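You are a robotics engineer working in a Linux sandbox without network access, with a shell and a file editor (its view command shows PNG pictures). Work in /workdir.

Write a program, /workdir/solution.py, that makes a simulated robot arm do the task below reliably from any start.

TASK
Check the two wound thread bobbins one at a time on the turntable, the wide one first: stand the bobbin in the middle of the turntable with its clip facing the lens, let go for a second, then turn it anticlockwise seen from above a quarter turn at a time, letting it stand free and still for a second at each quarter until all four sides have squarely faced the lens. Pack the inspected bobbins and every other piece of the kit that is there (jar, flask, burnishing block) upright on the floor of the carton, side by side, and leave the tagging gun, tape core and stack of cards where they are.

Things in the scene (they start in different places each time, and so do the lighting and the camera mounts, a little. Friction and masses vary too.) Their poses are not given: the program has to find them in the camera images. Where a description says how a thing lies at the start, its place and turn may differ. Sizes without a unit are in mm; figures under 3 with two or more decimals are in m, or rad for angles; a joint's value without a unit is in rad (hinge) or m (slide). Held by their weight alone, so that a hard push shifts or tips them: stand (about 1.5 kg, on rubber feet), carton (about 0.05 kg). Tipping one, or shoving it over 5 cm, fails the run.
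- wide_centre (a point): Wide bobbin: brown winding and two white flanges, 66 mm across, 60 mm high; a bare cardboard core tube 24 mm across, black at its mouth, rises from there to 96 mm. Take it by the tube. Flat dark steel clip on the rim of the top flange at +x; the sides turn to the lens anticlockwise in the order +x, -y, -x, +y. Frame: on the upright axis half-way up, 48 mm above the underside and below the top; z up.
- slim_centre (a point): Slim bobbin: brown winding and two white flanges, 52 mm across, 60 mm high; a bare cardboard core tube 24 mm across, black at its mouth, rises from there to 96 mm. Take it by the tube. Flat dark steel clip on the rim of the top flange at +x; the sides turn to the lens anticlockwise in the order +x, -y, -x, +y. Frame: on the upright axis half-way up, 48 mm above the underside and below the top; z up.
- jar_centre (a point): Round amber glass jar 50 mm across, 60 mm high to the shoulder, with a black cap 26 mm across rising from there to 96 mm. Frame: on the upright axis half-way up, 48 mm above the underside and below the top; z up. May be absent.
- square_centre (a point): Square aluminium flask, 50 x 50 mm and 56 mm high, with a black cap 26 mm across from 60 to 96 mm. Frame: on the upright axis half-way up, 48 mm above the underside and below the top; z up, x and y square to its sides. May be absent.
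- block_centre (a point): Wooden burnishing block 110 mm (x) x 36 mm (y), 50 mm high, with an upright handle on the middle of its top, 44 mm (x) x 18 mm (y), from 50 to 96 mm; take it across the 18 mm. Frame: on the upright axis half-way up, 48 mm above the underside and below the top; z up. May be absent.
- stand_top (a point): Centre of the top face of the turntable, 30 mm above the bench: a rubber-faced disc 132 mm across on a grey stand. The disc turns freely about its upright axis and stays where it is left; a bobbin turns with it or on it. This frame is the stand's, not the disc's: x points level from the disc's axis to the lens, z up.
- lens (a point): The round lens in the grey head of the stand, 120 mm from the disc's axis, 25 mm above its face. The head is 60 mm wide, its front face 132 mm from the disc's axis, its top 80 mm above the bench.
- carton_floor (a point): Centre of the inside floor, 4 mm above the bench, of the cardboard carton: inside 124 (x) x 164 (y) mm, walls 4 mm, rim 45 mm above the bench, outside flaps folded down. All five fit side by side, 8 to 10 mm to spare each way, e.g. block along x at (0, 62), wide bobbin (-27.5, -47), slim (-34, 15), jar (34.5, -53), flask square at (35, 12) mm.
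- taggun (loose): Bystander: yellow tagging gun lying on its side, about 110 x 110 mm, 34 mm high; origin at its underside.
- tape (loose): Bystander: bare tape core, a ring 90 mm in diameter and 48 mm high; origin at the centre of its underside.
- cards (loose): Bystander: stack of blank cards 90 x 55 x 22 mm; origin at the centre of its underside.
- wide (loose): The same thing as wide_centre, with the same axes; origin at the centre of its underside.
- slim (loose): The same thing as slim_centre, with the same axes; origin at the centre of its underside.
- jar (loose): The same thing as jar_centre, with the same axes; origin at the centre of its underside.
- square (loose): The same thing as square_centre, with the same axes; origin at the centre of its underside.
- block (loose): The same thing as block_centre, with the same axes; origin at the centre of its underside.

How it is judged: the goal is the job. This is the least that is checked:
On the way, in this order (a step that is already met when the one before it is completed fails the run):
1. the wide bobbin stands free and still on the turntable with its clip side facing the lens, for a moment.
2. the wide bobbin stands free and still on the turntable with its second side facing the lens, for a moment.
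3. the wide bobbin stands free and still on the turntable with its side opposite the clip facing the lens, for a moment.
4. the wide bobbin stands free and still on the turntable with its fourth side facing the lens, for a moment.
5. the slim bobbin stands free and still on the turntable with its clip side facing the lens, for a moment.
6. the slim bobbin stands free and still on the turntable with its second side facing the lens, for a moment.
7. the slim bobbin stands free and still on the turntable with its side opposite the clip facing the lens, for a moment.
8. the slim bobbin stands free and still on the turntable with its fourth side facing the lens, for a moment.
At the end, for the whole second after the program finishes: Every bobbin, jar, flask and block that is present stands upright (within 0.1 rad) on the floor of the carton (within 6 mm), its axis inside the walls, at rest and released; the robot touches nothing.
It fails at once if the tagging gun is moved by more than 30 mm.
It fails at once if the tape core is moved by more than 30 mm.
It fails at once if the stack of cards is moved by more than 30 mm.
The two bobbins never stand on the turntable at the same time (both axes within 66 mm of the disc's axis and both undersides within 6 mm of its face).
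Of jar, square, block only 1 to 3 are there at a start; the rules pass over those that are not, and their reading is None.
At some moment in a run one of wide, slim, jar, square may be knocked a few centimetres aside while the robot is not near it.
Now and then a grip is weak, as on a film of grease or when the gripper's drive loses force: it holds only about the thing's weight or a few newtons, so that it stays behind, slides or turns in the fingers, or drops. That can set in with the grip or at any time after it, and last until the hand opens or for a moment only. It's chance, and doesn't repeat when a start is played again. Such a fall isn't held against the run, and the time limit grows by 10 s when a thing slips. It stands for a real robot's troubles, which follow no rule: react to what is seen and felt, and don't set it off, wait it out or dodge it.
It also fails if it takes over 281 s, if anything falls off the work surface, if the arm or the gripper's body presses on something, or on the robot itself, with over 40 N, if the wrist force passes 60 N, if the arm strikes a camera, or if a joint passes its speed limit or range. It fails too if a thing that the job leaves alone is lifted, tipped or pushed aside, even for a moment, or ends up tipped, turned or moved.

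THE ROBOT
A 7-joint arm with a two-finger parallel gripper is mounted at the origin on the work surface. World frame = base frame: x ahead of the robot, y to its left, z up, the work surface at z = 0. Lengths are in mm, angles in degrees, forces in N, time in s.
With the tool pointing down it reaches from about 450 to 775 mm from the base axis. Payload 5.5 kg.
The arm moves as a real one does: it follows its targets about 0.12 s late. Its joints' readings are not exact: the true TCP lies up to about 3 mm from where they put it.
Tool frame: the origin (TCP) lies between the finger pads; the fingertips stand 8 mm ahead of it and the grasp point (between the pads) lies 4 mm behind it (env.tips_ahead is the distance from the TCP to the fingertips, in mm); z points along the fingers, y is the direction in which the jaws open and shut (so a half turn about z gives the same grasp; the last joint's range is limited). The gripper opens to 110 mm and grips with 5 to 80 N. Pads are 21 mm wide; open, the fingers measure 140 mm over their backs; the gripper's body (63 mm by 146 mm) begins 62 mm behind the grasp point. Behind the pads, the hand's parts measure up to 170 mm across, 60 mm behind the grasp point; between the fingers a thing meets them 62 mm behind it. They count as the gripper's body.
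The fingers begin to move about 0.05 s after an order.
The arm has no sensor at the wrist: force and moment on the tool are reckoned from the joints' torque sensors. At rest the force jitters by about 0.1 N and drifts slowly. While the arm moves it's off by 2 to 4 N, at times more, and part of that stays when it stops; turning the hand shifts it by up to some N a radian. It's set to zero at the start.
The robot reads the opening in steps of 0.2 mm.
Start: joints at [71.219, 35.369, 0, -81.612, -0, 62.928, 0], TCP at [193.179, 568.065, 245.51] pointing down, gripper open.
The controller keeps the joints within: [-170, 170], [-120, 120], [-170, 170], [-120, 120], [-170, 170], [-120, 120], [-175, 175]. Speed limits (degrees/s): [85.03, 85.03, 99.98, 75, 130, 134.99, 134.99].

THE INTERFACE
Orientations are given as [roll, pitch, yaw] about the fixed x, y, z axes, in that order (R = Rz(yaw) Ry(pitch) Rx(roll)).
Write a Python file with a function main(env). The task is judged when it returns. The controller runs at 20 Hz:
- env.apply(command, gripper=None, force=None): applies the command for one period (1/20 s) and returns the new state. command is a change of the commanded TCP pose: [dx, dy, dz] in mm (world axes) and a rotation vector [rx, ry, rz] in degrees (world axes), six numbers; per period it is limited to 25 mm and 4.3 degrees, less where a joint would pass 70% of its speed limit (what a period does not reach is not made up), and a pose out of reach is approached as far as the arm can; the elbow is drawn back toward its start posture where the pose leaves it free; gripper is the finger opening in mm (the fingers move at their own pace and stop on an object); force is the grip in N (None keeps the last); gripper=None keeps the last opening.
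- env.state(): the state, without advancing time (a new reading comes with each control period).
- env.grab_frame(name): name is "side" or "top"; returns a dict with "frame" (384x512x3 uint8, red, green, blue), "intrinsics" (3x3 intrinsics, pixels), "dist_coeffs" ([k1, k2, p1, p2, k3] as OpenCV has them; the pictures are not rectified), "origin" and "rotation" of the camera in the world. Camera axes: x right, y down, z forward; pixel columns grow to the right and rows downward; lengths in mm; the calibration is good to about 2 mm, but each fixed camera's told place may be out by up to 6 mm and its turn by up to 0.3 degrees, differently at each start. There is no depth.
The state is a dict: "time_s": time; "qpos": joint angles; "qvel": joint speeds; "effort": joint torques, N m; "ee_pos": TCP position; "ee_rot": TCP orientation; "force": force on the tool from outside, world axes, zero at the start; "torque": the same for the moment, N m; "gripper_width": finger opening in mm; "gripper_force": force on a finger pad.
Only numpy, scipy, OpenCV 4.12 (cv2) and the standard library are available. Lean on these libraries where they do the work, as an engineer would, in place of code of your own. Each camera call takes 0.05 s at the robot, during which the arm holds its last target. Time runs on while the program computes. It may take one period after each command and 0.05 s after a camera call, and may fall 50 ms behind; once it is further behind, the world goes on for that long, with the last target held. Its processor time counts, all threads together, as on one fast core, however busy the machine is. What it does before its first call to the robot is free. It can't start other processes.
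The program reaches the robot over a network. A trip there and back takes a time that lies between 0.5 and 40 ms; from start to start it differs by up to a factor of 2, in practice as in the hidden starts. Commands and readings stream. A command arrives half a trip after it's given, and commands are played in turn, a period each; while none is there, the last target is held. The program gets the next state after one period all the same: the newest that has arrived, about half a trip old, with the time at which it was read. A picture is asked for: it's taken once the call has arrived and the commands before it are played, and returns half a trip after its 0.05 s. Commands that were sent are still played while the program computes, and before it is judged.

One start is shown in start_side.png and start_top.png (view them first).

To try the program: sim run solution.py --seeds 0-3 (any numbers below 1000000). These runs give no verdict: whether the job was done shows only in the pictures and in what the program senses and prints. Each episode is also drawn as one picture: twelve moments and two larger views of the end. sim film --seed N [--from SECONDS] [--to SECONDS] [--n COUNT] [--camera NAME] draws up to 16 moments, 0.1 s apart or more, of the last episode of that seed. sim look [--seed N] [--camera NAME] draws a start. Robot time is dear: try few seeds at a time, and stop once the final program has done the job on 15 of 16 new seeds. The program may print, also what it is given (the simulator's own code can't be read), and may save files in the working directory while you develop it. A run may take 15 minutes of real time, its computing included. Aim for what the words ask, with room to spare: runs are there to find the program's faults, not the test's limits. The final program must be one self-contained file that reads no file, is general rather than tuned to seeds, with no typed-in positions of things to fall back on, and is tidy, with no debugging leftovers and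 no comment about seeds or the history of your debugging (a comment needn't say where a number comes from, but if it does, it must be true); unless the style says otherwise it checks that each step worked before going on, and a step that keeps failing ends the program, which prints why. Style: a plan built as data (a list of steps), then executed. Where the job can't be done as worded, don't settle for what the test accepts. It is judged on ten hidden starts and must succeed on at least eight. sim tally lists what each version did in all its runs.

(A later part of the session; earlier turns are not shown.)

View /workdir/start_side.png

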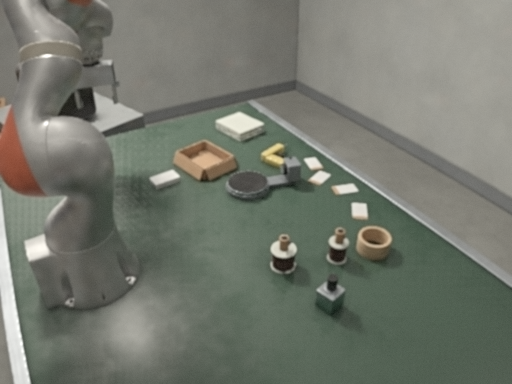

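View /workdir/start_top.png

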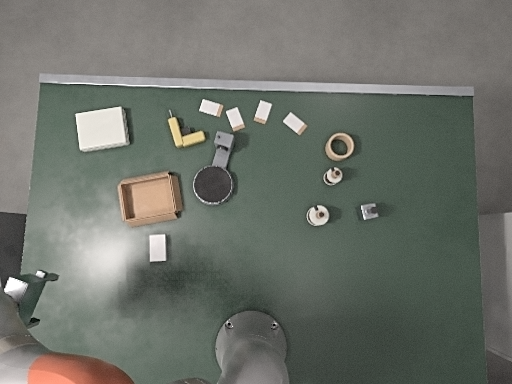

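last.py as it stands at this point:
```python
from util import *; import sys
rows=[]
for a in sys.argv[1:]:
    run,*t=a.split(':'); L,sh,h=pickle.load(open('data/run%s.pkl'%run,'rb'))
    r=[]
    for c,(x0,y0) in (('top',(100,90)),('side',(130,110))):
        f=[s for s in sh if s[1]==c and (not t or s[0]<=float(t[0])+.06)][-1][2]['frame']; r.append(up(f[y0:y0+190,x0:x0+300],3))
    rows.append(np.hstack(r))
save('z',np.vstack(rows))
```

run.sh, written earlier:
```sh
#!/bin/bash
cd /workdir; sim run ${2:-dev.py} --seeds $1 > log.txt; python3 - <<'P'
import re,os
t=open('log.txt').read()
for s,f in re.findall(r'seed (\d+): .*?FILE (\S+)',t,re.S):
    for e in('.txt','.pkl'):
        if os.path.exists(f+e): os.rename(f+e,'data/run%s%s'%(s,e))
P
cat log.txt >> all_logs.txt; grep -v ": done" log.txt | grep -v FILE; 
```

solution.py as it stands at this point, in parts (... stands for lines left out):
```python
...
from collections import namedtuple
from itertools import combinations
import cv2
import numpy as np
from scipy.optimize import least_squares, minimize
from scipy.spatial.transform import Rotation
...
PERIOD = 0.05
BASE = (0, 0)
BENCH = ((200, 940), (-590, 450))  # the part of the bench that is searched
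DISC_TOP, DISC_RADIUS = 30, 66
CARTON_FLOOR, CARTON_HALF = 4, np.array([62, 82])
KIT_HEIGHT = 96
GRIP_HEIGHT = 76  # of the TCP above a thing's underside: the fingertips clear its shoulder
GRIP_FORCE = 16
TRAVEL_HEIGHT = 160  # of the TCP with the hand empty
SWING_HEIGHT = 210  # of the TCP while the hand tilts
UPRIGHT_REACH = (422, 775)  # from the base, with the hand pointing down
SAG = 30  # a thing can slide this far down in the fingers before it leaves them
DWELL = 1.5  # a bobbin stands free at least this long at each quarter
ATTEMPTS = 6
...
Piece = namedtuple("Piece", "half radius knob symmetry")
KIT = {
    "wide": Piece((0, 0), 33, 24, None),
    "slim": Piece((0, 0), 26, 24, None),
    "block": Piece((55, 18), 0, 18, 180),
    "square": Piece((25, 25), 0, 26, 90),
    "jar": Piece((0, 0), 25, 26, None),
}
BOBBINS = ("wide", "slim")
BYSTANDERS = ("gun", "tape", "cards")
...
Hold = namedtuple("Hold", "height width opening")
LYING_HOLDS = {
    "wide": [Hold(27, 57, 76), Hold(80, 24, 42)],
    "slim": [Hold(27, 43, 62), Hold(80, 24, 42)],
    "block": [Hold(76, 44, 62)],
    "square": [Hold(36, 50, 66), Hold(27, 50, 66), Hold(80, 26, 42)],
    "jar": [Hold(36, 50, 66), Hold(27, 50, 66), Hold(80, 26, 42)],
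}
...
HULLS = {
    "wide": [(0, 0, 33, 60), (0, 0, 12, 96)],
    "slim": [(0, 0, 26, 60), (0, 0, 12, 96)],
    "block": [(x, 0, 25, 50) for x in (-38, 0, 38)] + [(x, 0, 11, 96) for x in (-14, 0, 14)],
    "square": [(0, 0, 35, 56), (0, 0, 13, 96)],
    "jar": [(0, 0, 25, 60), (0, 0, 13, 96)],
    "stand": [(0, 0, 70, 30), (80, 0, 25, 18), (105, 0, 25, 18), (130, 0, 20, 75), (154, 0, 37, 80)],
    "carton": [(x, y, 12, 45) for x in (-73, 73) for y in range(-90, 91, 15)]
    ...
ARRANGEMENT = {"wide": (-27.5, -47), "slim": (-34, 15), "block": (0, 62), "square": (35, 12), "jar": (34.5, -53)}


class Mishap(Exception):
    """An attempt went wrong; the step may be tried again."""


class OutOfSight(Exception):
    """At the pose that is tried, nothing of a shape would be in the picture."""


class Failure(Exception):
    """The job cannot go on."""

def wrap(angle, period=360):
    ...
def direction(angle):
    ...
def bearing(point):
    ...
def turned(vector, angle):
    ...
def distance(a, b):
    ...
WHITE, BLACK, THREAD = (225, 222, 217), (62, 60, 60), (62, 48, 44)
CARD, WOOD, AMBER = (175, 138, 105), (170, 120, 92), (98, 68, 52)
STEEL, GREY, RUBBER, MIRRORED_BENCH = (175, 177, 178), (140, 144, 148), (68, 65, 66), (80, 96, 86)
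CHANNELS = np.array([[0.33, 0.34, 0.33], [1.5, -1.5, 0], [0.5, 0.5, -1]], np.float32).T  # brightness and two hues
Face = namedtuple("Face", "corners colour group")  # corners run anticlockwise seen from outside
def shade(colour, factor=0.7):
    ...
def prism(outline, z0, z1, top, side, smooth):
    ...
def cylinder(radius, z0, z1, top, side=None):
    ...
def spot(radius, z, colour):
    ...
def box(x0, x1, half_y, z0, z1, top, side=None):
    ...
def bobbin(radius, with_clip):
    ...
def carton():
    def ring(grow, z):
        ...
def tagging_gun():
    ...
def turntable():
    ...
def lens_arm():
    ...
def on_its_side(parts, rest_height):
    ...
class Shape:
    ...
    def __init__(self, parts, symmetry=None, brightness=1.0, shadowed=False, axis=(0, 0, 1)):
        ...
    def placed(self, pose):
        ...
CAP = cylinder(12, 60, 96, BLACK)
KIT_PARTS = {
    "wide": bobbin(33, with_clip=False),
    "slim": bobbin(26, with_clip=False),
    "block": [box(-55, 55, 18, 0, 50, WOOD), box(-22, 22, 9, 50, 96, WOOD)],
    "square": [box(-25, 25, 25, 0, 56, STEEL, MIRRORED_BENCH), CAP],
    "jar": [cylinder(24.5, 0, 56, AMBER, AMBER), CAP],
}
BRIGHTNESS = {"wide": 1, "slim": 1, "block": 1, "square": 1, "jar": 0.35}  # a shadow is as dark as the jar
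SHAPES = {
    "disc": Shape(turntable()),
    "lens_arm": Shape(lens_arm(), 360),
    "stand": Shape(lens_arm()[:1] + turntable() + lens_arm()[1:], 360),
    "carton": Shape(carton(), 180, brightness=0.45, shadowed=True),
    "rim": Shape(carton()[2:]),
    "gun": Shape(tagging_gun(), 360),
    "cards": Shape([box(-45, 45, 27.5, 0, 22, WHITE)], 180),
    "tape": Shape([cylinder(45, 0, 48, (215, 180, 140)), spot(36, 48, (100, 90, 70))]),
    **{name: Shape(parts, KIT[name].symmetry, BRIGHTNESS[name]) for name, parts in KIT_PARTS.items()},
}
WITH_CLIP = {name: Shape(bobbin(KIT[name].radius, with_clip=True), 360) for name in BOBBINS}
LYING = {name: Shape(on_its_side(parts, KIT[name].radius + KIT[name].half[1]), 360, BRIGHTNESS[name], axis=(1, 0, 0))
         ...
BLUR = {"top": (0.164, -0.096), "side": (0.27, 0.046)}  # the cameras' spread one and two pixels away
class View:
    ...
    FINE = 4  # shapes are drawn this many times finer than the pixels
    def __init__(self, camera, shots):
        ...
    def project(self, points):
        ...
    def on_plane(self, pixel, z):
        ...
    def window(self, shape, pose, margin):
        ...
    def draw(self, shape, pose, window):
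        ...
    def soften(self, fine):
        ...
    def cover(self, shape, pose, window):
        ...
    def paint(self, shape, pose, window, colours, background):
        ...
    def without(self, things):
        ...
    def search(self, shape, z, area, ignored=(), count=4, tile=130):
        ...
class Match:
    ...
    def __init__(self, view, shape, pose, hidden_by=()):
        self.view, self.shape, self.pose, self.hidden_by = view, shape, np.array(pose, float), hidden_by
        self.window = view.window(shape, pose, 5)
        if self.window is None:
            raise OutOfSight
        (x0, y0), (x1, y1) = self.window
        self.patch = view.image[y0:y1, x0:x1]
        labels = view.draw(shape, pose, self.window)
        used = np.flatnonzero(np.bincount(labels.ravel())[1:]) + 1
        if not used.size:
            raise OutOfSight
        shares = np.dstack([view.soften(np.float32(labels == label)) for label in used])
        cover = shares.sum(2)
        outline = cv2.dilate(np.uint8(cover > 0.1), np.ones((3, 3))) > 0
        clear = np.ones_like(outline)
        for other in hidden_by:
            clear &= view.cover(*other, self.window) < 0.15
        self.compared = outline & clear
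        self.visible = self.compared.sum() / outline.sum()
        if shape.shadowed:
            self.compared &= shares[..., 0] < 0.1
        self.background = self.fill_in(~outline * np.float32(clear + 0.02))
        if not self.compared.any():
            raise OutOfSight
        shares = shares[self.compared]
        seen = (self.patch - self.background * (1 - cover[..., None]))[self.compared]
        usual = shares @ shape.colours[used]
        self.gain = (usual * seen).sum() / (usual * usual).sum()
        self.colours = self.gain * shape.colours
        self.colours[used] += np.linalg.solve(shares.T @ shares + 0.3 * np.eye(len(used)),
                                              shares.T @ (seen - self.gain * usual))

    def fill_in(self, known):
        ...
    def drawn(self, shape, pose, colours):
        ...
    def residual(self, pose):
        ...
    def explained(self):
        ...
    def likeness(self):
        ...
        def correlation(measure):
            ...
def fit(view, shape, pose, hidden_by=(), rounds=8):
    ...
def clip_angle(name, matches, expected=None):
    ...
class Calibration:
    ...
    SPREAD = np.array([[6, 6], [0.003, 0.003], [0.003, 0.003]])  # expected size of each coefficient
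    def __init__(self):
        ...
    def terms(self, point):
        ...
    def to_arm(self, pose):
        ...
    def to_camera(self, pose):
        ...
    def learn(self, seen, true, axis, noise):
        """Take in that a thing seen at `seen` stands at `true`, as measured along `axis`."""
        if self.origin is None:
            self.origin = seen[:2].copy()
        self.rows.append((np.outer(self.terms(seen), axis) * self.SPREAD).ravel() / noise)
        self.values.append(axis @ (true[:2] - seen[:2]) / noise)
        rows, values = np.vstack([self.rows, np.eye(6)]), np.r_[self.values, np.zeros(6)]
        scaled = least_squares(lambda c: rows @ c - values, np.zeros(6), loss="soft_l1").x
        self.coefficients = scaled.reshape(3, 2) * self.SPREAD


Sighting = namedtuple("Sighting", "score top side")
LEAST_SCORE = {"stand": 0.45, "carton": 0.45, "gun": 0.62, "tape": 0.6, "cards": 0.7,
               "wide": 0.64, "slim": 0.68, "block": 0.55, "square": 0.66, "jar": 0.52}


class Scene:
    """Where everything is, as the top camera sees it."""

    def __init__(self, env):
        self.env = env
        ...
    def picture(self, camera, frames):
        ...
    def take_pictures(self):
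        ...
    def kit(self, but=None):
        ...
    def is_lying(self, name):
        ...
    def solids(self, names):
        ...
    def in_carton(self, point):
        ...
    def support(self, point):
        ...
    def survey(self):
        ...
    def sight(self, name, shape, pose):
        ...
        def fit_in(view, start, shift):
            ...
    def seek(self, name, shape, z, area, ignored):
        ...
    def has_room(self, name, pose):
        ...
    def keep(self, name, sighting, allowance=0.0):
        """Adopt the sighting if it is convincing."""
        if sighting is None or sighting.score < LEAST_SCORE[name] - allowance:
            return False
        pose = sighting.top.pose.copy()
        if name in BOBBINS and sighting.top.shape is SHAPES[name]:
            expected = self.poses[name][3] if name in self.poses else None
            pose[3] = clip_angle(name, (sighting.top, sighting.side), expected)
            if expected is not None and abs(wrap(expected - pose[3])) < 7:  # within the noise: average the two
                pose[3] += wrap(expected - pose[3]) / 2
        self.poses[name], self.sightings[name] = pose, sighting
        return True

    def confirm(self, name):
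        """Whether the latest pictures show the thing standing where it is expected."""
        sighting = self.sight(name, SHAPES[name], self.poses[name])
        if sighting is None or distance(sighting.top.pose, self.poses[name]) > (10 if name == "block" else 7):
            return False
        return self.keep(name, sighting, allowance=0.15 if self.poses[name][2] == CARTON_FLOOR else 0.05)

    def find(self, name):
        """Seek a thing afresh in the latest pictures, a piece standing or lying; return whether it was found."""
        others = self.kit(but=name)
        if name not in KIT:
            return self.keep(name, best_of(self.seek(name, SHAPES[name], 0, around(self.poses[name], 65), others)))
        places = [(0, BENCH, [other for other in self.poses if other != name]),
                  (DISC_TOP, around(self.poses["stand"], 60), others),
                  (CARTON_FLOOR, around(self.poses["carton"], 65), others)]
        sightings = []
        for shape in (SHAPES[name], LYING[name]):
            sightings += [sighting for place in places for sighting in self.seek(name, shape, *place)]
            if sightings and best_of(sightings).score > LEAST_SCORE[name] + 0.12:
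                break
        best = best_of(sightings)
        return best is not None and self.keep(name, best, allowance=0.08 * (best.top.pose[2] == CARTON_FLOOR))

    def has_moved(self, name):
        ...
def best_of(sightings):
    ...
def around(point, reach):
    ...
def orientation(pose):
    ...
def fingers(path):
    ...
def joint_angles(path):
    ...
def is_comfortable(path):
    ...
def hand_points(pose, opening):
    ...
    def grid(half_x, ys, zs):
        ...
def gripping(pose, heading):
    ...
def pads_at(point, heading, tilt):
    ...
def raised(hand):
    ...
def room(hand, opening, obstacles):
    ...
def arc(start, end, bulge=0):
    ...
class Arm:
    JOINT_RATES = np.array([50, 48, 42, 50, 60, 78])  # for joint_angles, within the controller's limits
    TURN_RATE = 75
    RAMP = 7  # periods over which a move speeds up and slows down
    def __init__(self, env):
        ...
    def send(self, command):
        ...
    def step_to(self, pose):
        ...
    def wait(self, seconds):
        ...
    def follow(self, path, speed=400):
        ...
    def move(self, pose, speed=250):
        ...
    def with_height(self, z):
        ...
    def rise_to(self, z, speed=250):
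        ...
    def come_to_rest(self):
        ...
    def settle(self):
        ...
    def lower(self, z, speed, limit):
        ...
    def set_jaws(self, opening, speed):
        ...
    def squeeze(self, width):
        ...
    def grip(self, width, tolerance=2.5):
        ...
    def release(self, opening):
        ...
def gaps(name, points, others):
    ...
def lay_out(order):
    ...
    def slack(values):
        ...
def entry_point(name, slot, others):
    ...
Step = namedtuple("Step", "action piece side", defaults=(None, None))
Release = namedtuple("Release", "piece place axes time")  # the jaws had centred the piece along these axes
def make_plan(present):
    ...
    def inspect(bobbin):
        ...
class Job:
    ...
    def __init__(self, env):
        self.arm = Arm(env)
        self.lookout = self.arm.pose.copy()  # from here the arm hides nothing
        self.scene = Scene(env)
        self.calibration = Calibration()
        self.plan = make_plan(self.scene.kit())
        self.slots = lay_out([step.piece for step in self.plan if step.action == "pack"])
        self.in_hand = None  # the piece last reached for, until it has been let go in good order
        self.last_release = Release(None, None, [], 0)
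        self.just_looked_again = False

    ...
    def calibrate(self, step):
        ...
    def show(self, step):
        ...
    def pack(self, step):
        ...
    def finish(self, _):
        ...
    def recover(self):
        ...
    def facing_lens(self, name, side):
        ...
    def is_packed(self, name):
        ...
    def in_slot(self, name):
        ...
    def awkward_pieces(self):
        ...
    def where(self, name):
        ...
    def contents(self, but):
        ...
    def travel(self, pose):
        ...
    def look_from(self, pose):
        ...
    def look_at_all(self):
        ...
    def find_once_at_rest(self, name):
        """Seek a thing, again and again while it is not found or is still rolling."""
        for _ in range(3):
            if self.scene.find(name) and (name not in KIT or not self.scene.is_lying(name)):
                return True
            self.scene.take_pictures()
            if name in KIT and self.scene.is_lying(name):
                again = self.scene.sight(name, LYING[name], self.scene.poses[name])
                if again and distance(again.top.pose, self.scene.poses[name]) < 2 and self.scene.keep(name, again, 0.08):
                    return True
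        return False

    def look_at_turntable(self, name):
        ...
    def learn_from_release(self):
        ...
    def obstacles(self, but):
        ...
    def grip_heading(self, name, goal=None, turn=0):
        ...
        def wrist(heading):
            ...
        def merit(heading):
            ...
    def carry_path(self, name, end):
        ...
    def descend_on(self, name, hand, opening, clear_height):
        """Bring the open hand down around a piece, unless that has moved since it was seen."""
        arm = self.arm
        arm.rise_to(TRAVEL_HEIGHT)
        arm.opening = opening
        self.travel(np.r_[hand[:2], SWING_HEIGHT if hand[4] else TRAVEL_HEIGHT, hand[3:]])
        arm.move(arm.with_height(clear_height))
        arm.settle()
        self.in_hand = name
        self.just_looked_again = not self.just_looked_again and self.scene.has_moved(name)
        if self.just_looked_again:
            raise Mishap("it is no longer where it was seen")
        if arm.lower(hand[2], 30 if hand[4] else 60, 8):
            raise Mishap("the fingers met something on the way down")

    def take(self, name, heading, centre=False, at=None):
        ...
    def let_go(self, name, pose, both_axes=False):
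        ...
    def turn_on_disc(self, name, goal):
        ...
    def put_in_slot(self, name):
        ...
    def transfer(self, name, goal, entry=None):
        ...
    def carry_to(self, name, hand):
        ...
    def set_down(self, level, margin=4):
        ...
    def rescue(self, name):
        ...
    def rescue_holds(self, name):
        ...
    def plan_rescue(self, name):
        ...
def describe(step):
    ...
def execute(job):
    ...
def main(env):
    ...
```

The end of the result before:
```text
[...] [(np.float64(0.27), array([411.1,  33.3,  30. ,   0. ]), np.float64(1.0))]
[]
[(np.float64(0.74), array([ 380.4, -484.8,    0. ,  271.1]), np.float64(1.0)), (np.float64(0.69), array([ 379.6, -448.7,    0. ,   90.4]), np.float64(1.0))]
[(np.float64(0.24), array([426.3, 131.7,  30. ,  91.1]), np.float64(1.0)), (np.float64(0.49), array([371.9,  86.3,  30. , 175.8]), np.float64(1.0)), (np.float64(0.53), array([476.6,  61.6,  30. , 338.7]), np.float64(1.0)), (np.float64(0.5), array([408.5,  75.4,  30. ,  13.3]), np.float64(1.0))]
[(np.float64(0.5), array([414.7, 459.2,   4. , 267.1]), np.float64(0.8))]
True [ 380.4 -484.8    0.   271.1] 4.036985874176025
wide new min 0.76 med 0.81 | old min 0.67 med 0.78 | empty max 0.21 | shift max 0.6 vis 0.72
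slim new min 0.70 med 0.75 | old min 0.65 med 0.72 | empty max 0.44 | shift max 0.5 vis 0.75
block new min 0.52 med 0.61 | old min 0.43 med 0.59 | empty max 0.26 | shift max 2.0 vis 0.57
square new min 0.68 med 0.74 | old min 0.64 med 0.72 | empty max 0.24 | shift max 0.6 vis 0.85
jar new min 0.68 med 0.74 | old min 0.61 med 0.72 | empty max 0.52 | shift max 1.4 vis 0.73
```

```bash
cd /workdir; python3 - <<'E'
s=open('solution.py').read()
def rep(a,b):
    global s
    assert s.count(a)>=1,a
    s=s.replace(a,b)
rep('''"square": 0.66, "jar": 0.52}
''','''"square": 0.66, "jar": 0.52}
LEAST_SCORE_IN_CARTON = {"wide": 0.58, "slim": 0.58, "block": 0.42, "square": 0.55, "jar": 0.55}
''')
rep('''        if sighting is None or sighting.score < LEAST_SCORE[name] - allowance:
            return False
        pose = sighting.top.pose.copy()
''','''        if sighting is None:
            return False
        pose = sighting.top.pose.copy()
        if sighting.score < (LEAST_SCORE_IN_CARTON if pose[2] == CARTON_FLOOR else LEAST_SCORE)[name] - allowance:
            return False
''')
rep("allowance=0.15 if self.poses[name][2] == CARTON_FLOOR else 0.05)","allowance=0.05)")
rep('''        best = best_of(sightings)
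        return best is not None and self.keep(name, best, allowance=0.08 * (best.top.pose[2] == CARTON_FLOOR))''','''        return self.keep(name, best_of(sightings))''')
rep("self.scene.keep(name, again, 0.08)","self.scene.keep(name, again, 0.05)")
rep("clip_angle(name, (sighting.top, sighting.side), expected)","clip_angle(name, filter(None, (sighting.top, sighting.side)), expected)")
open('solution.py','w').write(s)
E
./run.sh 2; grep -E "DROP|LYING|False \[.*\] [-0-9]|rescue|##|grip|none|lower" data/run2.txt; python3 last.py 2
```

```text
seed 2: ran (160.07 s, 24.46 s of it while the program computed)
  peaks (forces smoothed over 0.04 s; joint_speed as a share of its limit): {'wrist_N': 34.66, 'joint_speed': 0.7}
  printed:
     35.5 s  tip square: the cameras do not show it done
     51.3 s  tip slim: the cameras do not show it done
     66.3 s  tip slim: it is no longer where it was seen
     99.0 s  tip slim: the slim had fallen over or was out of reach
    115.9 s  tip wide: the cameras do not show it done
    131.9 s  tip jar: the cameras do not show it done
    157.8 s  tip jar: the jar had fallen over or was out of reach
seed 2 drawn, picture: /workdir/pics/film_69_2.png
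1 run
  13.9 lower [76. 60.  8.] False [ 675.7 -249.7   76.  -104.7    0. ]
  18.3 grip None 23.473999999999997 16.000048220157623
  22.6 ##  22.6 s  calibrate wide: done
  27.4 lower [76. 60.  8.] False [ 598.7 -131.3   76.    77.6    0. ]
  28.2 grip None 25.652 15.995861291885376
  35.5 ##  35.5 s  tip square: the cameras do not show it done
  35.5 ##  35.5 s  tip square: done
  42.0 lower [76. 60.  8.] False [ 551.7 -409.4   76.    53.4    0. ]
  42.8 grip None 23.473999999999997 15.997333824634552
  51.3 see slim LYING True [ 368.4 -575.5    0.   301.3] 0.92 0.76 
  51.3 see slim LYING True [ 368.1 -575.2    0.   301.5] 0.89 0.77 
  51.3 ##  51.3 s  tip slim: the cameras do not show it done
  51.3 rescue Hold(height=27, width=43, opening=62) [ 350.2 -556.9   25.4  -58.5  -25. ] [ 364.2 -535.4   25.3  -11.    65. ]
  66.3 see slim LYING True [ 368.2 -575.4    0.   301.5] 0.91 0.78 
  66.3 see slim LYING True [ 368.3 -575.6    0.   301.3] 0.92 0.77 
  66.3 ##  66.3 s  tip slim: it is no longer where it was seen
  66.3 rescue Hold(height=27, width=43, opening=62) [ 350.5 -557.2   25.4  -58.7  -25. ] [ 364.2 -535.4   25.3  -11.    65. ]
  78.4 lower [25.4 30.   8. ] False [ 350.5 -557.2   25.4  -58.7  -25. ]
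  79.1 grip None 51.788000000000004 15.967731177806854
  87.9 lower [34.3 32.   5. ] False [ 364.2 -535.4   34.3  -11.    65. ]
  89.1 lower [13.3  8.   3. ] True [ 364.2 -535.4   26.2  -11.    65. ]
  99.0 ##  99.0 s  tip slim: the slim had fallen over or was out of reach
  99.0 ##  99.0 s  tip slim: done
 107.8 lower [76. 60.  8.] False [ 675.7 -249.7   76.  -110.3    0. ]
 108.6 grip None 23.473999999999997 15.999051332473755
 115.9 ## 115.9 s  tip wide: the cameras do not show it done
 115.9 ## 115.9 s  tip wide: done
 122.0 lower [76. 60.  8.] False [ 346.8 -353.3   76.    14.5    0. ]
 122.8 grip None 25.652 15.99612683057785
 131.9 see jar LYING True [ 261.9 -374.8    0.   195.2] 0.79 0.69 
 131.9 see jar LYING True [ 262.  -374.8    0.   195.1] 0.80 0.70 
 131.9 ## 131.9 s  tip jar: the cameras do not show it done
 131.9 rescue Hold(height=36, width=50, opening=66) [ 269.7 -372.1   24.7   15.1   35. ] [ 260.1 -391.5   33.7   34.   -55. ]
 143.5 lower [24.7 30.   8. ] False [ 269.7 -372.1   24.7   15.1   35. ]
 144.3 grip None 49.368 15.999707270530052
 151.3 lower [42.7 32.   5. ] False [ 260.1 -391.5   42.7   34.   -55. ]
 152.7 lower [21.7  8.   3. ] True [ 260.1 -391.5   32.7   34.   -55. ]
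 157.8 ## 157.8 s  tip jar: the jar had fallen over or was out of reach
 157.8 ## 157.8 s  tip jar: done
```

```bash
cd /workdir; mv hook.py hook_tip.py; python3 - <<'E'
s=open('solution.py').read()
def rep(a,b):
    global s
    assert s.count(a)>=1,a
    s=s.replace(a,b)
rep("class OutOfSight(Exception):","class OutOfSight(Mishap):")
rep('''            raise OutOfSight
''','''            raise OutOfSight("a thing is out of sight")
''')
rep('''        self.just_looked_again = not self.just_looked_again and self.scene.has_moved(name)
        if self.just_looked_again:
''','''        # A tilted hand may hide the piece, and an alarm is not believed twice running.
        self.alarmed = not hand[4] and not self.alarmed and self.scene.has_moved(name)
        if self.alarmed:
''')
rep("self.just_looked_again = False","self.alarmed = False")
open('solution.py','w').write(s)
E
./run.sh 100-107; grep -h "finish" data/run10[0-7].txt; sed -n '/^class Calibration/,$p' solution.py
```

```text
seed 100: ran (184.6 s, 15.05 s of it while the program computed)
  peaks (forces smoothed over 0.04 s; joint_speed as a share of its limit): {'wrist_N': 29.95, 'joint_speed': 0.55}
  printed:
     73.2 s  pack wide: it slipped out of the fingers
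seed 101: ran (169.15 s, 13.33 s of it while the program computed)
  peaks (forces smoothed over 0.04 s; joint_speed as a share of its limit): {'wrist_N': 28.13, 'joint_speed': 0.54}
  printed:
     37.1 s  show wide, side 1: the cameras do not show it done
     83.4 s  pack wide: it slipped out of the fingers
seed 102: ran (158.0 s, 12.53 s of it while the program computed)
  peaks (forces smoothed over 0.04 s; joint_speed as a share of its limit): {'wrist_N': 21.77, 'joint_speed': 0.56}
  printed:
    141.8 s  pack slim: it slipped out of the fingers
seed 103: ran (152.8 s, 13.18 s of it while the program computed)
  peaks (forces smoothed over 0.04 s; joint_speed as a share of its limit): {'wrist_N': 26.63, 'joint_speed': 0.56}
  printed:
seed 104: ran (50.61 s, 21.34 s of it while the program computed)
  peaks (forces smoothed over 0.04 s; joint_speed as a share of its limit): {'wrist_N': 21.64, 'joint_speed': 0.54}
  printed:
    Stopped: the wide is not to be seen, standing or lying flat
seed 105: ran (198.05 s, 13.71 s of it while the program computed)
  peaks (forces smoothed over 0.04 s; joint_speed as a share of its limit): {'wrist_N': 23.48, 'joint_speed': 0.56}
  printed:
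seed 106: ran (55.18 s, 19.53 s of it while the program computed)
  peaks (forces smoothed over 0.04 s; joint_speed as a share of its limit): {'wrist_N': 28.84, 'joint_speed': 0.55}
  printed:
    Stopped: the jar is not to be seen, standing or lying flat
seed 107: ran (174.79 s, 12.54 s of it while the program computed)
  peaks (forces smoothed over 0.04 s; joint_speed as a share of its limit): {'wrist_N': 20.67, 'joint_speed': 0.56}
  printed:
seed 100 drawn, picture: /workdir/pics/film_77_100.png
seed 101 drawn, picture: /workdir/pics/film_77_101.png
seed 102 drawn, picture: /workdir/pics/film_77_102.png
seed 103 drawn, picture: /workdir/pics/film_77_103.png
seed 104 drawn, picture: /workdir/pics/film_77_104.png
seed 105 drawn, picture: /workdir/pics/film_77_105.png
seed 106 drawn, picture: /workdir/pics/film_77_106.png
seed 107 drawn, picture: /workdir/pics/film_77_107.png
8 run
 182.8 ## 182.8 s  finish: done
 167.3 ## 167.3 s  finish: done
 156.2 ## 156.2 s  finish: done
 151.0 ## 151.0 s  finish: done
 196.1 ## 196.1 s  finish: done
 172.9 ## 172.9 s  finish: done
class Calibration:
    """Affine correction from the top camera's positions to the arm's."""

    SPREAD = np.array([[6, 6], [0.003, 0.003], [0.003, 0.003]])  # expected size of each coefficient

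    def __init__(self):
        self.origin = None
        self.rows, self.values = [], []
        self.coefficients = np.zeros((3, 2))

    def terms(self, point):
        return np.r_[1, point[:2] - (point[:2] if self.origin is None else self.origin)]

    def to_arm(self, pose):
        return np.r_[pose[:2] + self.terms(pose) @ self.coefficients, pose[2:]]

    def to_camera(self, pose):
        return 2 * pose - self.to_arm(pose)

    def learn(self, seen, true, axis, noise):
        """Take in that a thing seen at `seen` stands at `true`, as measured along `axis`."""
        if self.origin is None:
            self.origin = seen[:2].copy()
        self.rows.append((np.outer(self.terms(seen), axis) * self.SPREAD).ravel() / noise)
        self.values.append(axis @ (true[:2] - seen[:2]) / noise)
        rows, values = np.vstack([self.rows, np.eye(6)]), np.r_[self.values, np.zeros(6)]
        scaled = least_squares(lambda c: rows @ c - values, np.zeros(6), loss="soft_l1").x
        self.coefficients = scaled.reshape(3, 2) * self.SPREAD


Sighting = namedtuple("Sighting", "score top side")
LEAST_SCORE = {"stand": 0.45, "carton": 0.45, "gun": 0.62, "tape": 0.6, "cards": 0.7,
               "wide": 0.64, "slim": 0.68, "block": 0.55, "square": 0.66, "jar": 0.52}
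LEAST_SCORE_IN_CARTON = {"wide": 0.58, "slim": 0.58, "block": 0.42, "square": 0.55, "jar": 0.55}


class Scene:
    """Where everything is, as the top camera sees it."""

    def __init__(self, env):
        self.env = env
        self.poses, self.sightings = {}, {}
        self.side_shift = np.zeros(4)  # by which the side camera disagrees with the top one
        self.take_pictures()
        self.survey()

    def picture(self, camera, frames):
        return View(camera, [self.env.grab_frame(camera) for _ in range(frames)])

    def take_pictures(self):
        self.top, self.side = self.picture("top", 2), self.picture("side", 1)

    def kit(self, but=None):
        return [name for name in KIT if name in self.poses and name != but]

    def is_lying(self, name):
        return self.sightings[name].top.shape is LYING[name]

    def solids(self, names):
        return [(self.sightings[name].top.shape, self.poses[name]) for name in names]

    def in_carton(self, point):
        return turned(point[:2] - self.poses["carton"][:2], -self.poses["carton"][3])

    def support(self, point):
        """Height of the surface on which a thing at this point rests."""
        if distance(point, self.poses["stand"]) < DISC_RADIUS:
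            return DISC_TOP
        return CARTON_FLOOR if (np.abs(self.in_carton(point)) < CARTON_HALF).all() else 0

    def survey(self):
        """Find everything, the large things first, painting out each before seeking the next."""
        disc = fit(self.top, SHAPES["disc"], self.top.search(SHAPES["disc"], 0, BENCH)[0]).pose
        discs = (self.top, disc, 1), (self.side, fit(self.side, SHAPES["disc"], disc).pose, 0.7)
        yaw = max(range(0, 360, 4), key=lambda yaw: sum(
            weight * Match(view, SHAPES["lens_arm"], np.r_[pose[:3], yaw], [(SHAPES["disc"], pose)]).explained()
            for view, pose, weight in discs))
        self.keep("stand", self.sight("stand", SHAPES["stand"], np.r_[disc[:3], yaw]))
        for name in ("carton", *BYSTANDERS, *KIT):
            if self.keep(name, best_of(self.seek(name, SHAPES[name], 0, BENCH, self.poses))):
                shifts = [sighting.side.pose - sighting.top.pose for sighting in self.sightings.values() if sighting.side]
                self.side_shift = np.median(shifts, axis=0) * (1, 1, 0, 0)
            if "stand" not in self.poses or name not in self.poses and name in ("carton", *BOBBINS):
                raise Failure("cannot find the " + (name if "stand" in self.poses else "stand"))

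    def sight(self, name, shape, pose):
        """Fit a thing in both pictures, near the pose; None if the top camera would see too little of it."""
        near = [other for other in self.kit(but=name) if distance(self.poses[other], pose) < 200]
        walls = [(SHAPES["rim"], self.poses["carton"])] if pose[2] == CARTON_FLOOR else []

        def fit_in(view, start, shift):
            nearer = [other for other in near
                      if name == "carton" or distance(self.poses[other], view.origin) < distance(pose, view.origin)]
            hidden_by = [(solid, place + shift) for solid, place in self.solids(nearer) + walls]
            try:
                return fit(view, shape, start + shift, hidden_by, rounds=20 if name == "carton" else 8)
            except OutOfSight:
                return None

        top = fit_in(self.top, pose, 0)
        if top is None or name in KIT and top.visible < 0.4:
            return None
        side = fit_in(self.side, top.pose, self.side_shift)
        if side is None:
            return Sighting(top.likeness(), top, None)
        return Sighting(np.average([top.likeness(), side.likeness()], weights=[1.5, side.visible]), top, side)

    def seek(self, name, shape, z, area, ignored):
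        """Sightings of a thing at height z in an area, with the `ignored` things painted out."""
        sightings = (self.sight(name, shape, pose) for pose in self.top.search(shape, z, area, self.solids(ignored)))
        return [s for s in sightings if s and (name not in KIT or self.has_room(name, s.top.pose))]

    def has_room(self, name, pose):
        """Whether a piece can rest here, within reach and without being inside another thing."""
        for other in self.kit(but=name):
            place, piece = self.poses[other], KIT[other]
            outside = np.maximum(np.abs(turned(pose[:2] - place[:2], -place[3])) - piece.half, 0)
            if np.linalg.norm(outside) < piece.radius + 10:
                return False
        if any(distance(pose, self.poses[other]) < 55 for other in BYSTANDERS if other in self.poses):
            return False
        beyond_wall = (np.abs(self.in_carton(pose)) - CARTON_HALF).max()
        return self.support(pose) == pose[2] and not -12 < beyond_wall < 30 and distance(pose, BASE) < 860

    def keep(self, name, sighting, allowance=0.0):
        """Adopt the sighting if it is convincing."""
        if sighting is None:
            return False
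        pose = sighting.top.pose.copy()
        if sighting.score < (LEAST_SCORE_IN_CARTON if pose[2] == CARTON_FLOOR else LEAST_SCORE)[name] - allowance:
            return False
        if name in BOBBINS and sighting.top.shape is SHAPES[name]:
            expected = self.poses[name][3] if name in self.poses else None
            pose[3] = clip_angle(name, filter(None, (sighting.top, sighting.side)), expected)
            if expected is not None and abs(wrap(expected - pose[3])) < 7:  # within the noise: average the two
                pose[3] += wrap(expected - pose[3]) / 2
        self.poses[name], self.sightings[name] = pose, sighting
        return True

    def confirm(self, name):
        """Whether the latest pictures show the thing standing where it is expected."""
        sighting = self.sight(name, SHAPES[name], self.poses[name])
        if sighting is None or distance(sighting.top.pose, self.poses[name]) > (10 if name == "block" else 7):
            return False
        return self.keep(name, sighting, allowance=0.05)

    def find(self, name):
        """Seek a thing afresh in the latest pictures, a piece standing or lying; return whether it was found."""
        others = self.kit(but=name)
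        if name not in KIT:
            return self.keep(name, best_of(self.seek(name, SHAPES[name], 0, around(self.poses[name], 65), others)))
        places = [(0, BENCH, [other for other in self.poses if other != name]),
                  (DISC_TOP, around(self.poses["stand"], 60), others),
                  (CARTON_FLOOR, around(self.poses["carton"], 65), others)]
        sightings = []
        for shape in (SHAPES[name], LYING[name]):
            sightings += [sighting for place in places for sighting in self.seek(name, shape, *place)]
            if sightings and best_of(sightings).score > LEAST_SCORE[name] + 0.12:
                break
        return self.keep(name, best_of(sightings))

    def has_moved(self, name):
        """Whether the side camera, which sees under the hand, shows the thing gone from its place."""
        before = self.sightings[name].side
        if before is None or before.visible < 0.3:
            return False
        now = fit(self.picture("side", 1), before.shape, before.pose, before.hidden_by, rounds=3)
        return distance(now.pose, before.pose) > 9 or now.likeness() < before.likeness() - 0.25


def best_of(sightings):
    return max(sightings, key=lambda sighting: sighting.score, default=None)


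def around(point, reach):
    return [(c - reach, c + reach) for c in point[:2]]


# ---------------------------------------------------------------------------- the arm

def orientation(pose):
    return Rotation.from_euler("xyz", [180, pose[4], pose[3] + 180], degrees=True)


def fingers(path):
    """The direction in which the fingers point, for each of the hand poses."""
    tilt = np.radians(path[:, 4:])
    return np.c_[np.sin(tilt) * direction(path[:, 3]), -np.cos(tilt)]


def joint_angles(path):
    """Rough angles of joints 1, 2, 4, 5, 6 and 7 along a path of hand poses, with the elbow upright."""
    shoulder_height, upper_arm, forearm, hand = 360, 420, 400, 275
    pointing = fingers(path)
    wrist = path[:, :3] - hand * pointing - (0, 0, shoulder_height)
    reach, swing = np.linalg.norm(wrist, axis=1), bearing(wrist)
    elbow = np.arccos(np.clip((reach ** 2 - upper_arm ** 2 - forearm ** 2) / (2 * upper_arm * forearm), -1, 1))
    shoulder = np.arccos(wrist[:, 2] / reach) - elbow / 2
    forearm_frame = Rotation.from_euler("ZY", np.c_[np.radians(swing), shoulder + elbow])
    x, y, z = forearm_frame.inv().apply(pointing).T
    return np.c_[swing, np.degrees(np.c_[shoulder, elbow, np.arctan2(y, x), np.arccos(z)]), swing - path[:, 3]]


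def is_comfortable(path):
    """Whether the path keeps the joints clear of their limits and the wrist clear of its singularity."""
    _, _, elbow, roll, bend, spin = np.abs(joint_angles(path)).T
    return ((20 < elbow) & (elbow < 117) & (roll < 135) & (18 < bend) & (bend < 112) & (spin < 130)).all()


def hand_points(pose, opening):
    """Points on the fingers, the gripper's body and the wrist."""
    def grid(half_x, ys, zs):
        return np.stack(np.meshgrid([-half_x, 0, half_x], ys, zs), axis=-1).reshape(-1, 3)

    finger = opening / 2 + np.array([0, 7.5, 15])
    points = np.vstack([grid(11, np.r_[finger, -finger], np.linspace(8, -66, 7)),
                        grid(32, np.linspace(-75, 75, 9), np.linspace(-66, -140, 5)),
                        grid(70, np.linspace(-70, 70, 7), np.linspace(-190, -340, 6))])
    return orientation(pose).apply(points) + pose[:3]


def gripping(pose, heading):
    """The upright hand's pose at a piece that stands at `pose`."""
    return np.r_[pose[:2], pose[2] + GRIP_HEIGHT, heading, 0]


def pads_at(point, heading, tilt):
    """The hand's pose with the middle of its pads at the point."""
    pose = np.r_[point, heading, tilt]
    return pose + np.r_[4 * fingers(pose[None])[0], 0, 0]


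def raised(hand):
    return np.r_[hand[:2], SWING_HEIGHT, hand[3:]]


def room(hand, opening, obstacles):
    """Least gap between the hand and the bench or the obstacles, beside them or above them."""
    points = hand_points(hand, opening)[:, None]
    clear = np.maximum(distance(points, obstacles) - obstacles[:, 2], points[..., 2] - obstacles[:, 3])
    return min(clear.min(), points[..., 2].min())


def arc(start, end, bulge=0):
    """Hand poses along an arc about the arm's base, pushed outward by `bulge` half-way."""
    path = np.linspace(start, end, 60)
    radii = np.linspace(distance(start, BASE), distance(end, BASE), 60) + bulge * np.sin(np.linspace(0, np.pi, 60))
    path[:, :2] = radii[:, None] * direction(np.linspace(bearing(start), bearing(end), 60))
    return path


class Arm:
    JOINT_RATES = np.array([50, 48, 42, 50, 60, 78])  # for joint_angles, within the controller's limits
    TURN_RATE = 75
    RAMP = 7  # periods over which a move speeds up and slows down

    def __init__(self, env):
< truncated lines 303-543 >
...rap(pose[3] - self.scene.poses["carton"][3], symmetry)) if symmetry else 0
        off = np.abs(self.scene.in_carton(pose) - self.slots[name])
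        return self.is_packed(name) and (off < (12 if name == "block" else 7, 7)).all() and askew < 10

    def awkward_pieces(self):
        """Those that lie on their side or stand where the upright hand cannot reach."""
        nearest, farthest = UPRIGHT_REACH
        return [name for name in self.scene.kit() if self.scene.is_lying(name)
                or not (self.is_packed(name) or nearest < distance(self.where(name), BASE) < farthest)]

    # ---- looking

    def where(self, name):
        return self.calibration.to_arm(self.scene.poses[name])

    def contents(self, but):
        """The other pieces in the carton, in its frame."""
        return {name: self.scene.in_carton(self.scene.poses[name])
                for name in self.scene.kit(but) if self.is_packed(name)}

    def travel(self, pose):
        tilting = pose[4] or self.arm.pose[4]
        self.arm.rise_to(SWING_HEIGHT if tilting else TRAVEL_HEIGHT)
        self.arm.follow(arc(self.arm.pose, pose))

    def look_from(self, pose):
        self.travel(pose)
        self.arm.come_to_rest()
        self.scene.take_pictures()

    def look_at_all(self):
        heading = np.clip(self.arm.pose[3], self.lookout[3] - 110, self.lookout[3] + 110)
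        self.look_from(np.r_[self.lookout[:3], heading, 0])
        names = ["carton", *self.scene.kit()]
        for name in [name for name in names if name == self.in_hand or not self.scene.confirm(name)]:
            if not self.find_once_at_rest(name):
                raise Failure("the %s is not to be seen, standing or lying flat" % name)
        self.in_hand = None
        self.learn_from_release()

    def find_once_at_rest(self, name):
        """Seek a thing, again and again while it is not found or is still rolling."""
        for _ in range(3):
            if self.scene.find(name) and (name not in KIT or not self.scene.is_lying(name)):
                return True
            self.scene.take_pictures()
            if name in KIT and self.scene.is_lying(name):
                again = self.scene.sight(name, LYING[name], self.scene.poses[name])
                if again and distance(again.top.pose, self.scene.poses[name]) < 2 and self.scene.keep(name, again, 0.05):
                    return True
        return False

    def look_at_turntable(self, name):
        """Swing just far enough aside to see the bobbin."""
        stand = self.where("stand")
        aside = max(distance(stand, BASE), 500) * direction(bearing(stand) + 32)
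        self.look_from(np.r_[aside, TRAVEL_HEIGHT + 10, bearing(stand) - 15, 0])
        if self.scene.confirm(name):
            self.learn_from_release()
        else:
            self.look_at_all()

    def learn_from_release(self):
        release, self.last_release = self.last_release, self.last_release._replace(axes=[])
        if release.piece not in BOBBINS or self.scene.is_lying(release.piece):
            return
        seen = self.scene.poses[release.piece]
        if distance(self.where(release.piece), release.place) < (8 if self.calibration.rows else 17):
            for axis in release.axes:
                self.calibration.learn(seen, release.place, axis, 1.5 if seen[2] == CARTON_FLOOR else 0.6)

    # ---- keeping clear

    def obstacles(self, but):
        """Upright cylinders (x, y, radius, top) that enclose what is on the bench."""
        found = []
        for name in self.scene.poses:
            if name != but:
                pose = self.where(name)
                lying = name in KIT and self.scene.is_lying(name)
                for x, y, radius, top in [(0, 0, 62, 66)] if lying else HULLS[name]:
                    found.append([*(pose[:2] + turned((x, y), pose[3])), radius, pose[2] + top])
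        return np.array(found)

    def grip_heading(self, name, goal=None, turn=0):
        """A heading that leaves room for the fingers and the wrist, here and after a turn at the goal."""
        pose, piece, obstacles = self.where(name), KIT[name], self.obstacles(but=name)
        goal = pose if goal is None else goal
        headings = pose[3] + np.arange(-900, 900, 180 if name == "block" else 15)

        def wrist(heading):
            return max(abs(heading - bearing(pose)), abs(heading + turn - bearing(goal)))

        def merit(heading):
            return min(room(gripping(pose, heading), piece.knob + 24, obstacles),
                       room(gripping(goal, heading + turn), piece.knob + 10, obstacles), 7) - 0.01 * wrist(heading)

        limit = max(150, min(map(wrist, headings)))
        return max((heading for heading in headings if wrist(heading) <= limit), key=merit)

    def carry_path(self, name, end):
        """A low way for the held piece that crosses few edges, on which it would topple if it fell."""
        obstacles = self.obstacles(but=name)
        reach = KIT[name].radius + np.hypot(*KIT[name].half) + 10
        options = []
        for bulge in np.linspace(-0.3, 0.3, 13) * distance(self.arm.pose, end):
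            path = arc(self.arm.pose, end, bulge)
            radii = distance(path, BASE)
            nearest, farthest = min(435, radii[0], radii[-1]) - 1, max(740, radii[0], radii[-1]) + 1
            if nearest < radii.min() and radii.max() < farthest:
                outside = distance(path[:, None], obstacles) - obstacles[:, 2]
                under = ((outside < reach) * obstacles[:, 3]).max(1)
                edges = ((-20 < outside) & (outside < reach - 10)) * (30 + obstacles[:, 3])
                along = np.r_[0, np.cumsum(distance(path[1:], path[:-1]))]
                ramps = under - np.maximum(np.abs(along[:, None] - along) - 15, 0)
                floor = np.linspace(self.arm.pose[2], end[2], len(path)) - GRIP_HEIGHT
                path[:, 2] = np.max([ramps.max(1), floor], axis=0).clip(20) + SAG + GRIP_HEIGHT
                options.append(((edges.max(1).mean() + 3) * along[-1], path))
        return min(options, key=lambda option: option[0])[1]

    # ---- handling

    def descend_on(self, name, hand, opening, clear_height):
        """Bring the open hand down around a piece, unless that has moved since it was seen."""
        arm = self.arm
        arm.rise_to(TRAVEL_HEIGHT)
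        arm.opening = opening
        self.travel(np.r_[hand[:2], SWING_HEIGHT if hand[4] else TRAVEL_HEIGHT, hand[3:]])
        arm.move(arm.with_height(clear_height))
        arm.settle()
        self.in_hand = name
        # A tilted hand may hide the piece, and an alarm is not believed twice running.
        self.alarmed = not hand[4] and not self.alarmed and self.scene.has_moved(name)
        if self.alarmed:
            raise Mishap("it is no longer where it was seen")
        if arm.lower(hand[2], 30 if hand[4] else 60, 8):
            raise Mishap("the fingers met something on the way down")

    def take(self, name, heading, centre=False, at=None):
        """Grip a piece by its top; to `centre` it, first squeeze it from the other two sides."""
        arm, piece, obstacles = self.arm, KIT[name], self.obstacles(but=name)
        place = self.where(name) if at is None else at
        first = heading + centre * (90 if heading < bearing(place) else -90)
        spares = range(20 if self.calibration.rows else 36, 8, -4)
        fitting = [spare for spare in spares if all(room(gripping(place, h), piece.knob + spare, obstacles) > 3
                                                    for h in np.linspace(first, heading, 7))]
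        opening = piece.knob + max(fitting, default=8)
        self.descend_on(name, gripping(place, first), opening, place[2] + KIT_HEIGHT + 20)
        if centre:
            arm.squeeze(piece.knob)
            arm.release(opening)
            arm.move(gripping(place, heading))
            arm.settle()
        arm.grip(piece.knob)

    def let_go(self, name, pose, both_axes=False):
        arm = self.arm
        axes = [direction(arm.pose[3] + 90)] + both_axes * [direction(arm.pose[3])]
        place = arm.state["ee_pos"]
        arm.release(KIT[name].knob + 10)
        self.scene.poses[name] = self.calibration.to_camera(np.r_[place[:2], pose[2:]])
        self.last_release = Release(name, place, axes, arm.state["time_s"])
        self.in_hand = None

    def turn_on_disc(self, name, goal):
        turn = wrap(goal[3] - self.where(name)[3])
        self.take(name, bearing(goal) - turn / 2, at=goal)
        self.arm.move(self.arm.pose + (0, 0, 1.5, 0, 0))  # eased, so as not to drag at the stand
        self.arm.move(self.arm.pose + (0, 0, 0, turn, 0))
        self.arm.come_to_rest()
        self.arm.lower(self.arm.pose[2] - 1.4, 7, 3)
        self.let_go(name, goal)

    def put_in_slot(self, name):
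        carton, slot = self.scene.poses["carton"], self.slots[name]
        entry, goal = (self.calibration.to_arm(np.r_[carton[:2] + turned(point, carton[3]), CARTON_FLOOR, carton[3]])
                       for point in (entry_point(name, slot, self.contents(but=name)), slot))
        self.transfer(name, goal, entry)
        self.look_at_all()

    def transfer(self, name, goal, entry=None):
        """Carry a piece to the goal; with an `entry`, come down there and slide it to the goal."""
        arm, origin = self.arm, self.where(name)
        if entry is None:
            entry, turn = goal, wrap(goal[3] - origin[3])
        else:
            swing, symmetry = bearing(goal) - bearing(origin), KIT[name].symmetry
            turn = swing + (wrap(goal[3] - origin[3] - swing, symmetry) if symmetry else 0)
        heading = self.grip_heading(name, goal, turn)
        self.take(name, heading, centre=name in ("jar", "square") and origin[2] != CARTON_FLOOR)
        if not self.carry_to(name, gripping(entry, heading + turn)):
            self.carry_to(name, gripping(origin, heading))
            raise Mishap("something was in the way of setting it down")
        if distance(entry, goal) > 0.5:
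            arm.rise_to(arm.pose[2] + 2.5)
            arm.move(np.r_[goal[:2], arm.pose[2:]], 35)
            arm.settle()
            arm.lower(arm.pose[2] - 4, 8, 3)
        self.let_go(name, np.r_[goal[:3], origin[3] + turn])

    def carry_to(self, name, hand):
        """Lift the held piece and set it down at a hand pose; return whether it got all the way down."""
        path = self.carry_path(name, hand)
        self.arm.rise_to(self.arm.pose[2] + 4, 40)
        self.arm.move(path[0])
        self.arm.follow(path, 320)
        return self.set_down(hand[2])

    def set_down(self, level, margin=4):
        """Lower the hand until the held piece stands, which should be at `level`; return whether it is."""
        self.arm.settle()
        if not self.arm.lower(level + 0.75 * margin, 32, 5):
            self.arm.lower(level - margin, 8, 3)
        return self.arm.pose[2] < level + SAG

    # ---- pieces that have fallen over or out of reach

    def rescue(self, name):
        """Take the piece with the hand tilted, and stand it upright on a free part of the bench."""
        arm = self.arm
        hold, pick, place = self.plan_rescue(name)
        self.descend_on(name, pick, hold.opening, pick[2] + 55)
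        arm.grip(hold.width, tolerance=10)
        arm.rise_to(SWING_HEIGHT, 120)
        arm.follow(arc(arm.pose, raised(place)), 250)
        arm.move(arm.with_height(place[2] + SAG + 10), 120)
        self.set_down(place[2], margin=12)
        arm.release(hold.opening)
        self.look_at_all()

    def rescue_holds(self, name):
        """Ways to take the piece: the Hold, the hand's pose, and the tilt at which the piece is then upright."""
        pose, piece = self.where(name), KIT[name]
        facing = bearing(pose)
        if not self.scene.is_lying(name):
            hold = Hold(GRIP_HEIGHT + 4, piece.knob, piece.knob + 18)
            heading = facing + (wrap(pose[3] - facing, 180) if name == "block" else 0)
            return [(hold, pads_at(pose[:3] + (0, 0, hold.height), heading, tilt), tilt)
                    for tilt in (-15, 15, -30, 30, -45, 45)]
        heading = facing + wrap(pose[3] - facing, 180)
        sign = 1 if abs(wrap(pose[3] - heading)) < 90 else -1
        z = pose[2] + max(piece.radius + piece.half[1], 20) + 3
        ways = []
        for hold in LYING_HOLDS[name]:
            point = np.r_[pose[:2] + (hold.height - KIT_HEIGHT / 2) * direction(pose[3]), z]
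            ways += [(hold, pads_at(point, heading, -sign * tilt), sign * (90 - tilt)) for tilt in (35, 25, 15, 5)]
        return ways

    def plan_rescue(self, name):
        """The first way to take the piece that has room, and the nearest free place to set it down."""
        piece, obstacles = KIT[name], self.obstacles(but=name)
        spots = np.array([r * direction(angle) for r in range(470, 700, 35) for angle in range(-56, 50, 5)])
        clearance = (distance(spots[:, None], obstacles) - obstacles[:, 2]).min(1)
        spots = spots[clearance > piece.radius + np.hypot(*piece.half) + 25]
        for hold, pick, tilt in self.rescue_holds(name):
            if not is_comfortable(np.array([pick, raised(pick)])) or room(pick, hold.opening, obstacles) < 0:
                continue
            for spot in sorted(spots, key=lambda spot: distance(spot, pick))[:40]:
                for heading in sorted(bearing(spot) + np.arange(-90, 91, 45), key=lambda h: abs(h - pick[3])):
                    place = pads_at(np.r_[spot, hold.height], heading, tilt)
                    if is_comfortable(np.vstack([arc(raised(pick), raised(place))[::5], place])) \
                            and room(place, hold.opening + 20, obstacles) > 9:
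                        return hold, pick, place
        raise Failure("the hand has no room to pick up the %s where it is" % name)


def describe(step):
    return " ".join(str(part) for part in (step.action, step.piece) if part) + (
        "" if step.side is None else ", side %d" % (step.side + 1))


def execute(job):
    for step in job.plan:
        for _ in range(ATTEMPTS):
            try:
                awkward = job.awkward_pieces()
                if awkward:
                    trouble = "the %s had fallen over or was out of reach" % awkward[0]
                    job.rescue(awkward[0])
                elif getattr(job, step.action)(step):
                    break
                else:
                    trouble = "the cameras do not show it done"
            except Mishap as mishap:
                trouble = str(mishap)
                job.recover()
            print("%5.1f s  %s: %s" % (job.arm.state["time_s"], describe(step), trouble))
        else:
            raise Failure("%s failed %d times, in the end because %s" % (describe(step), ATTEMPTS, trouble))
        print("%5.1f s  %s: done" % (job.arm.state["time_s"], describe(step)))


def main(env):
    try:
        execute(Job(env))
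    except (Failure, Mishap) as reason:
        print("Stopped:", reason)
```

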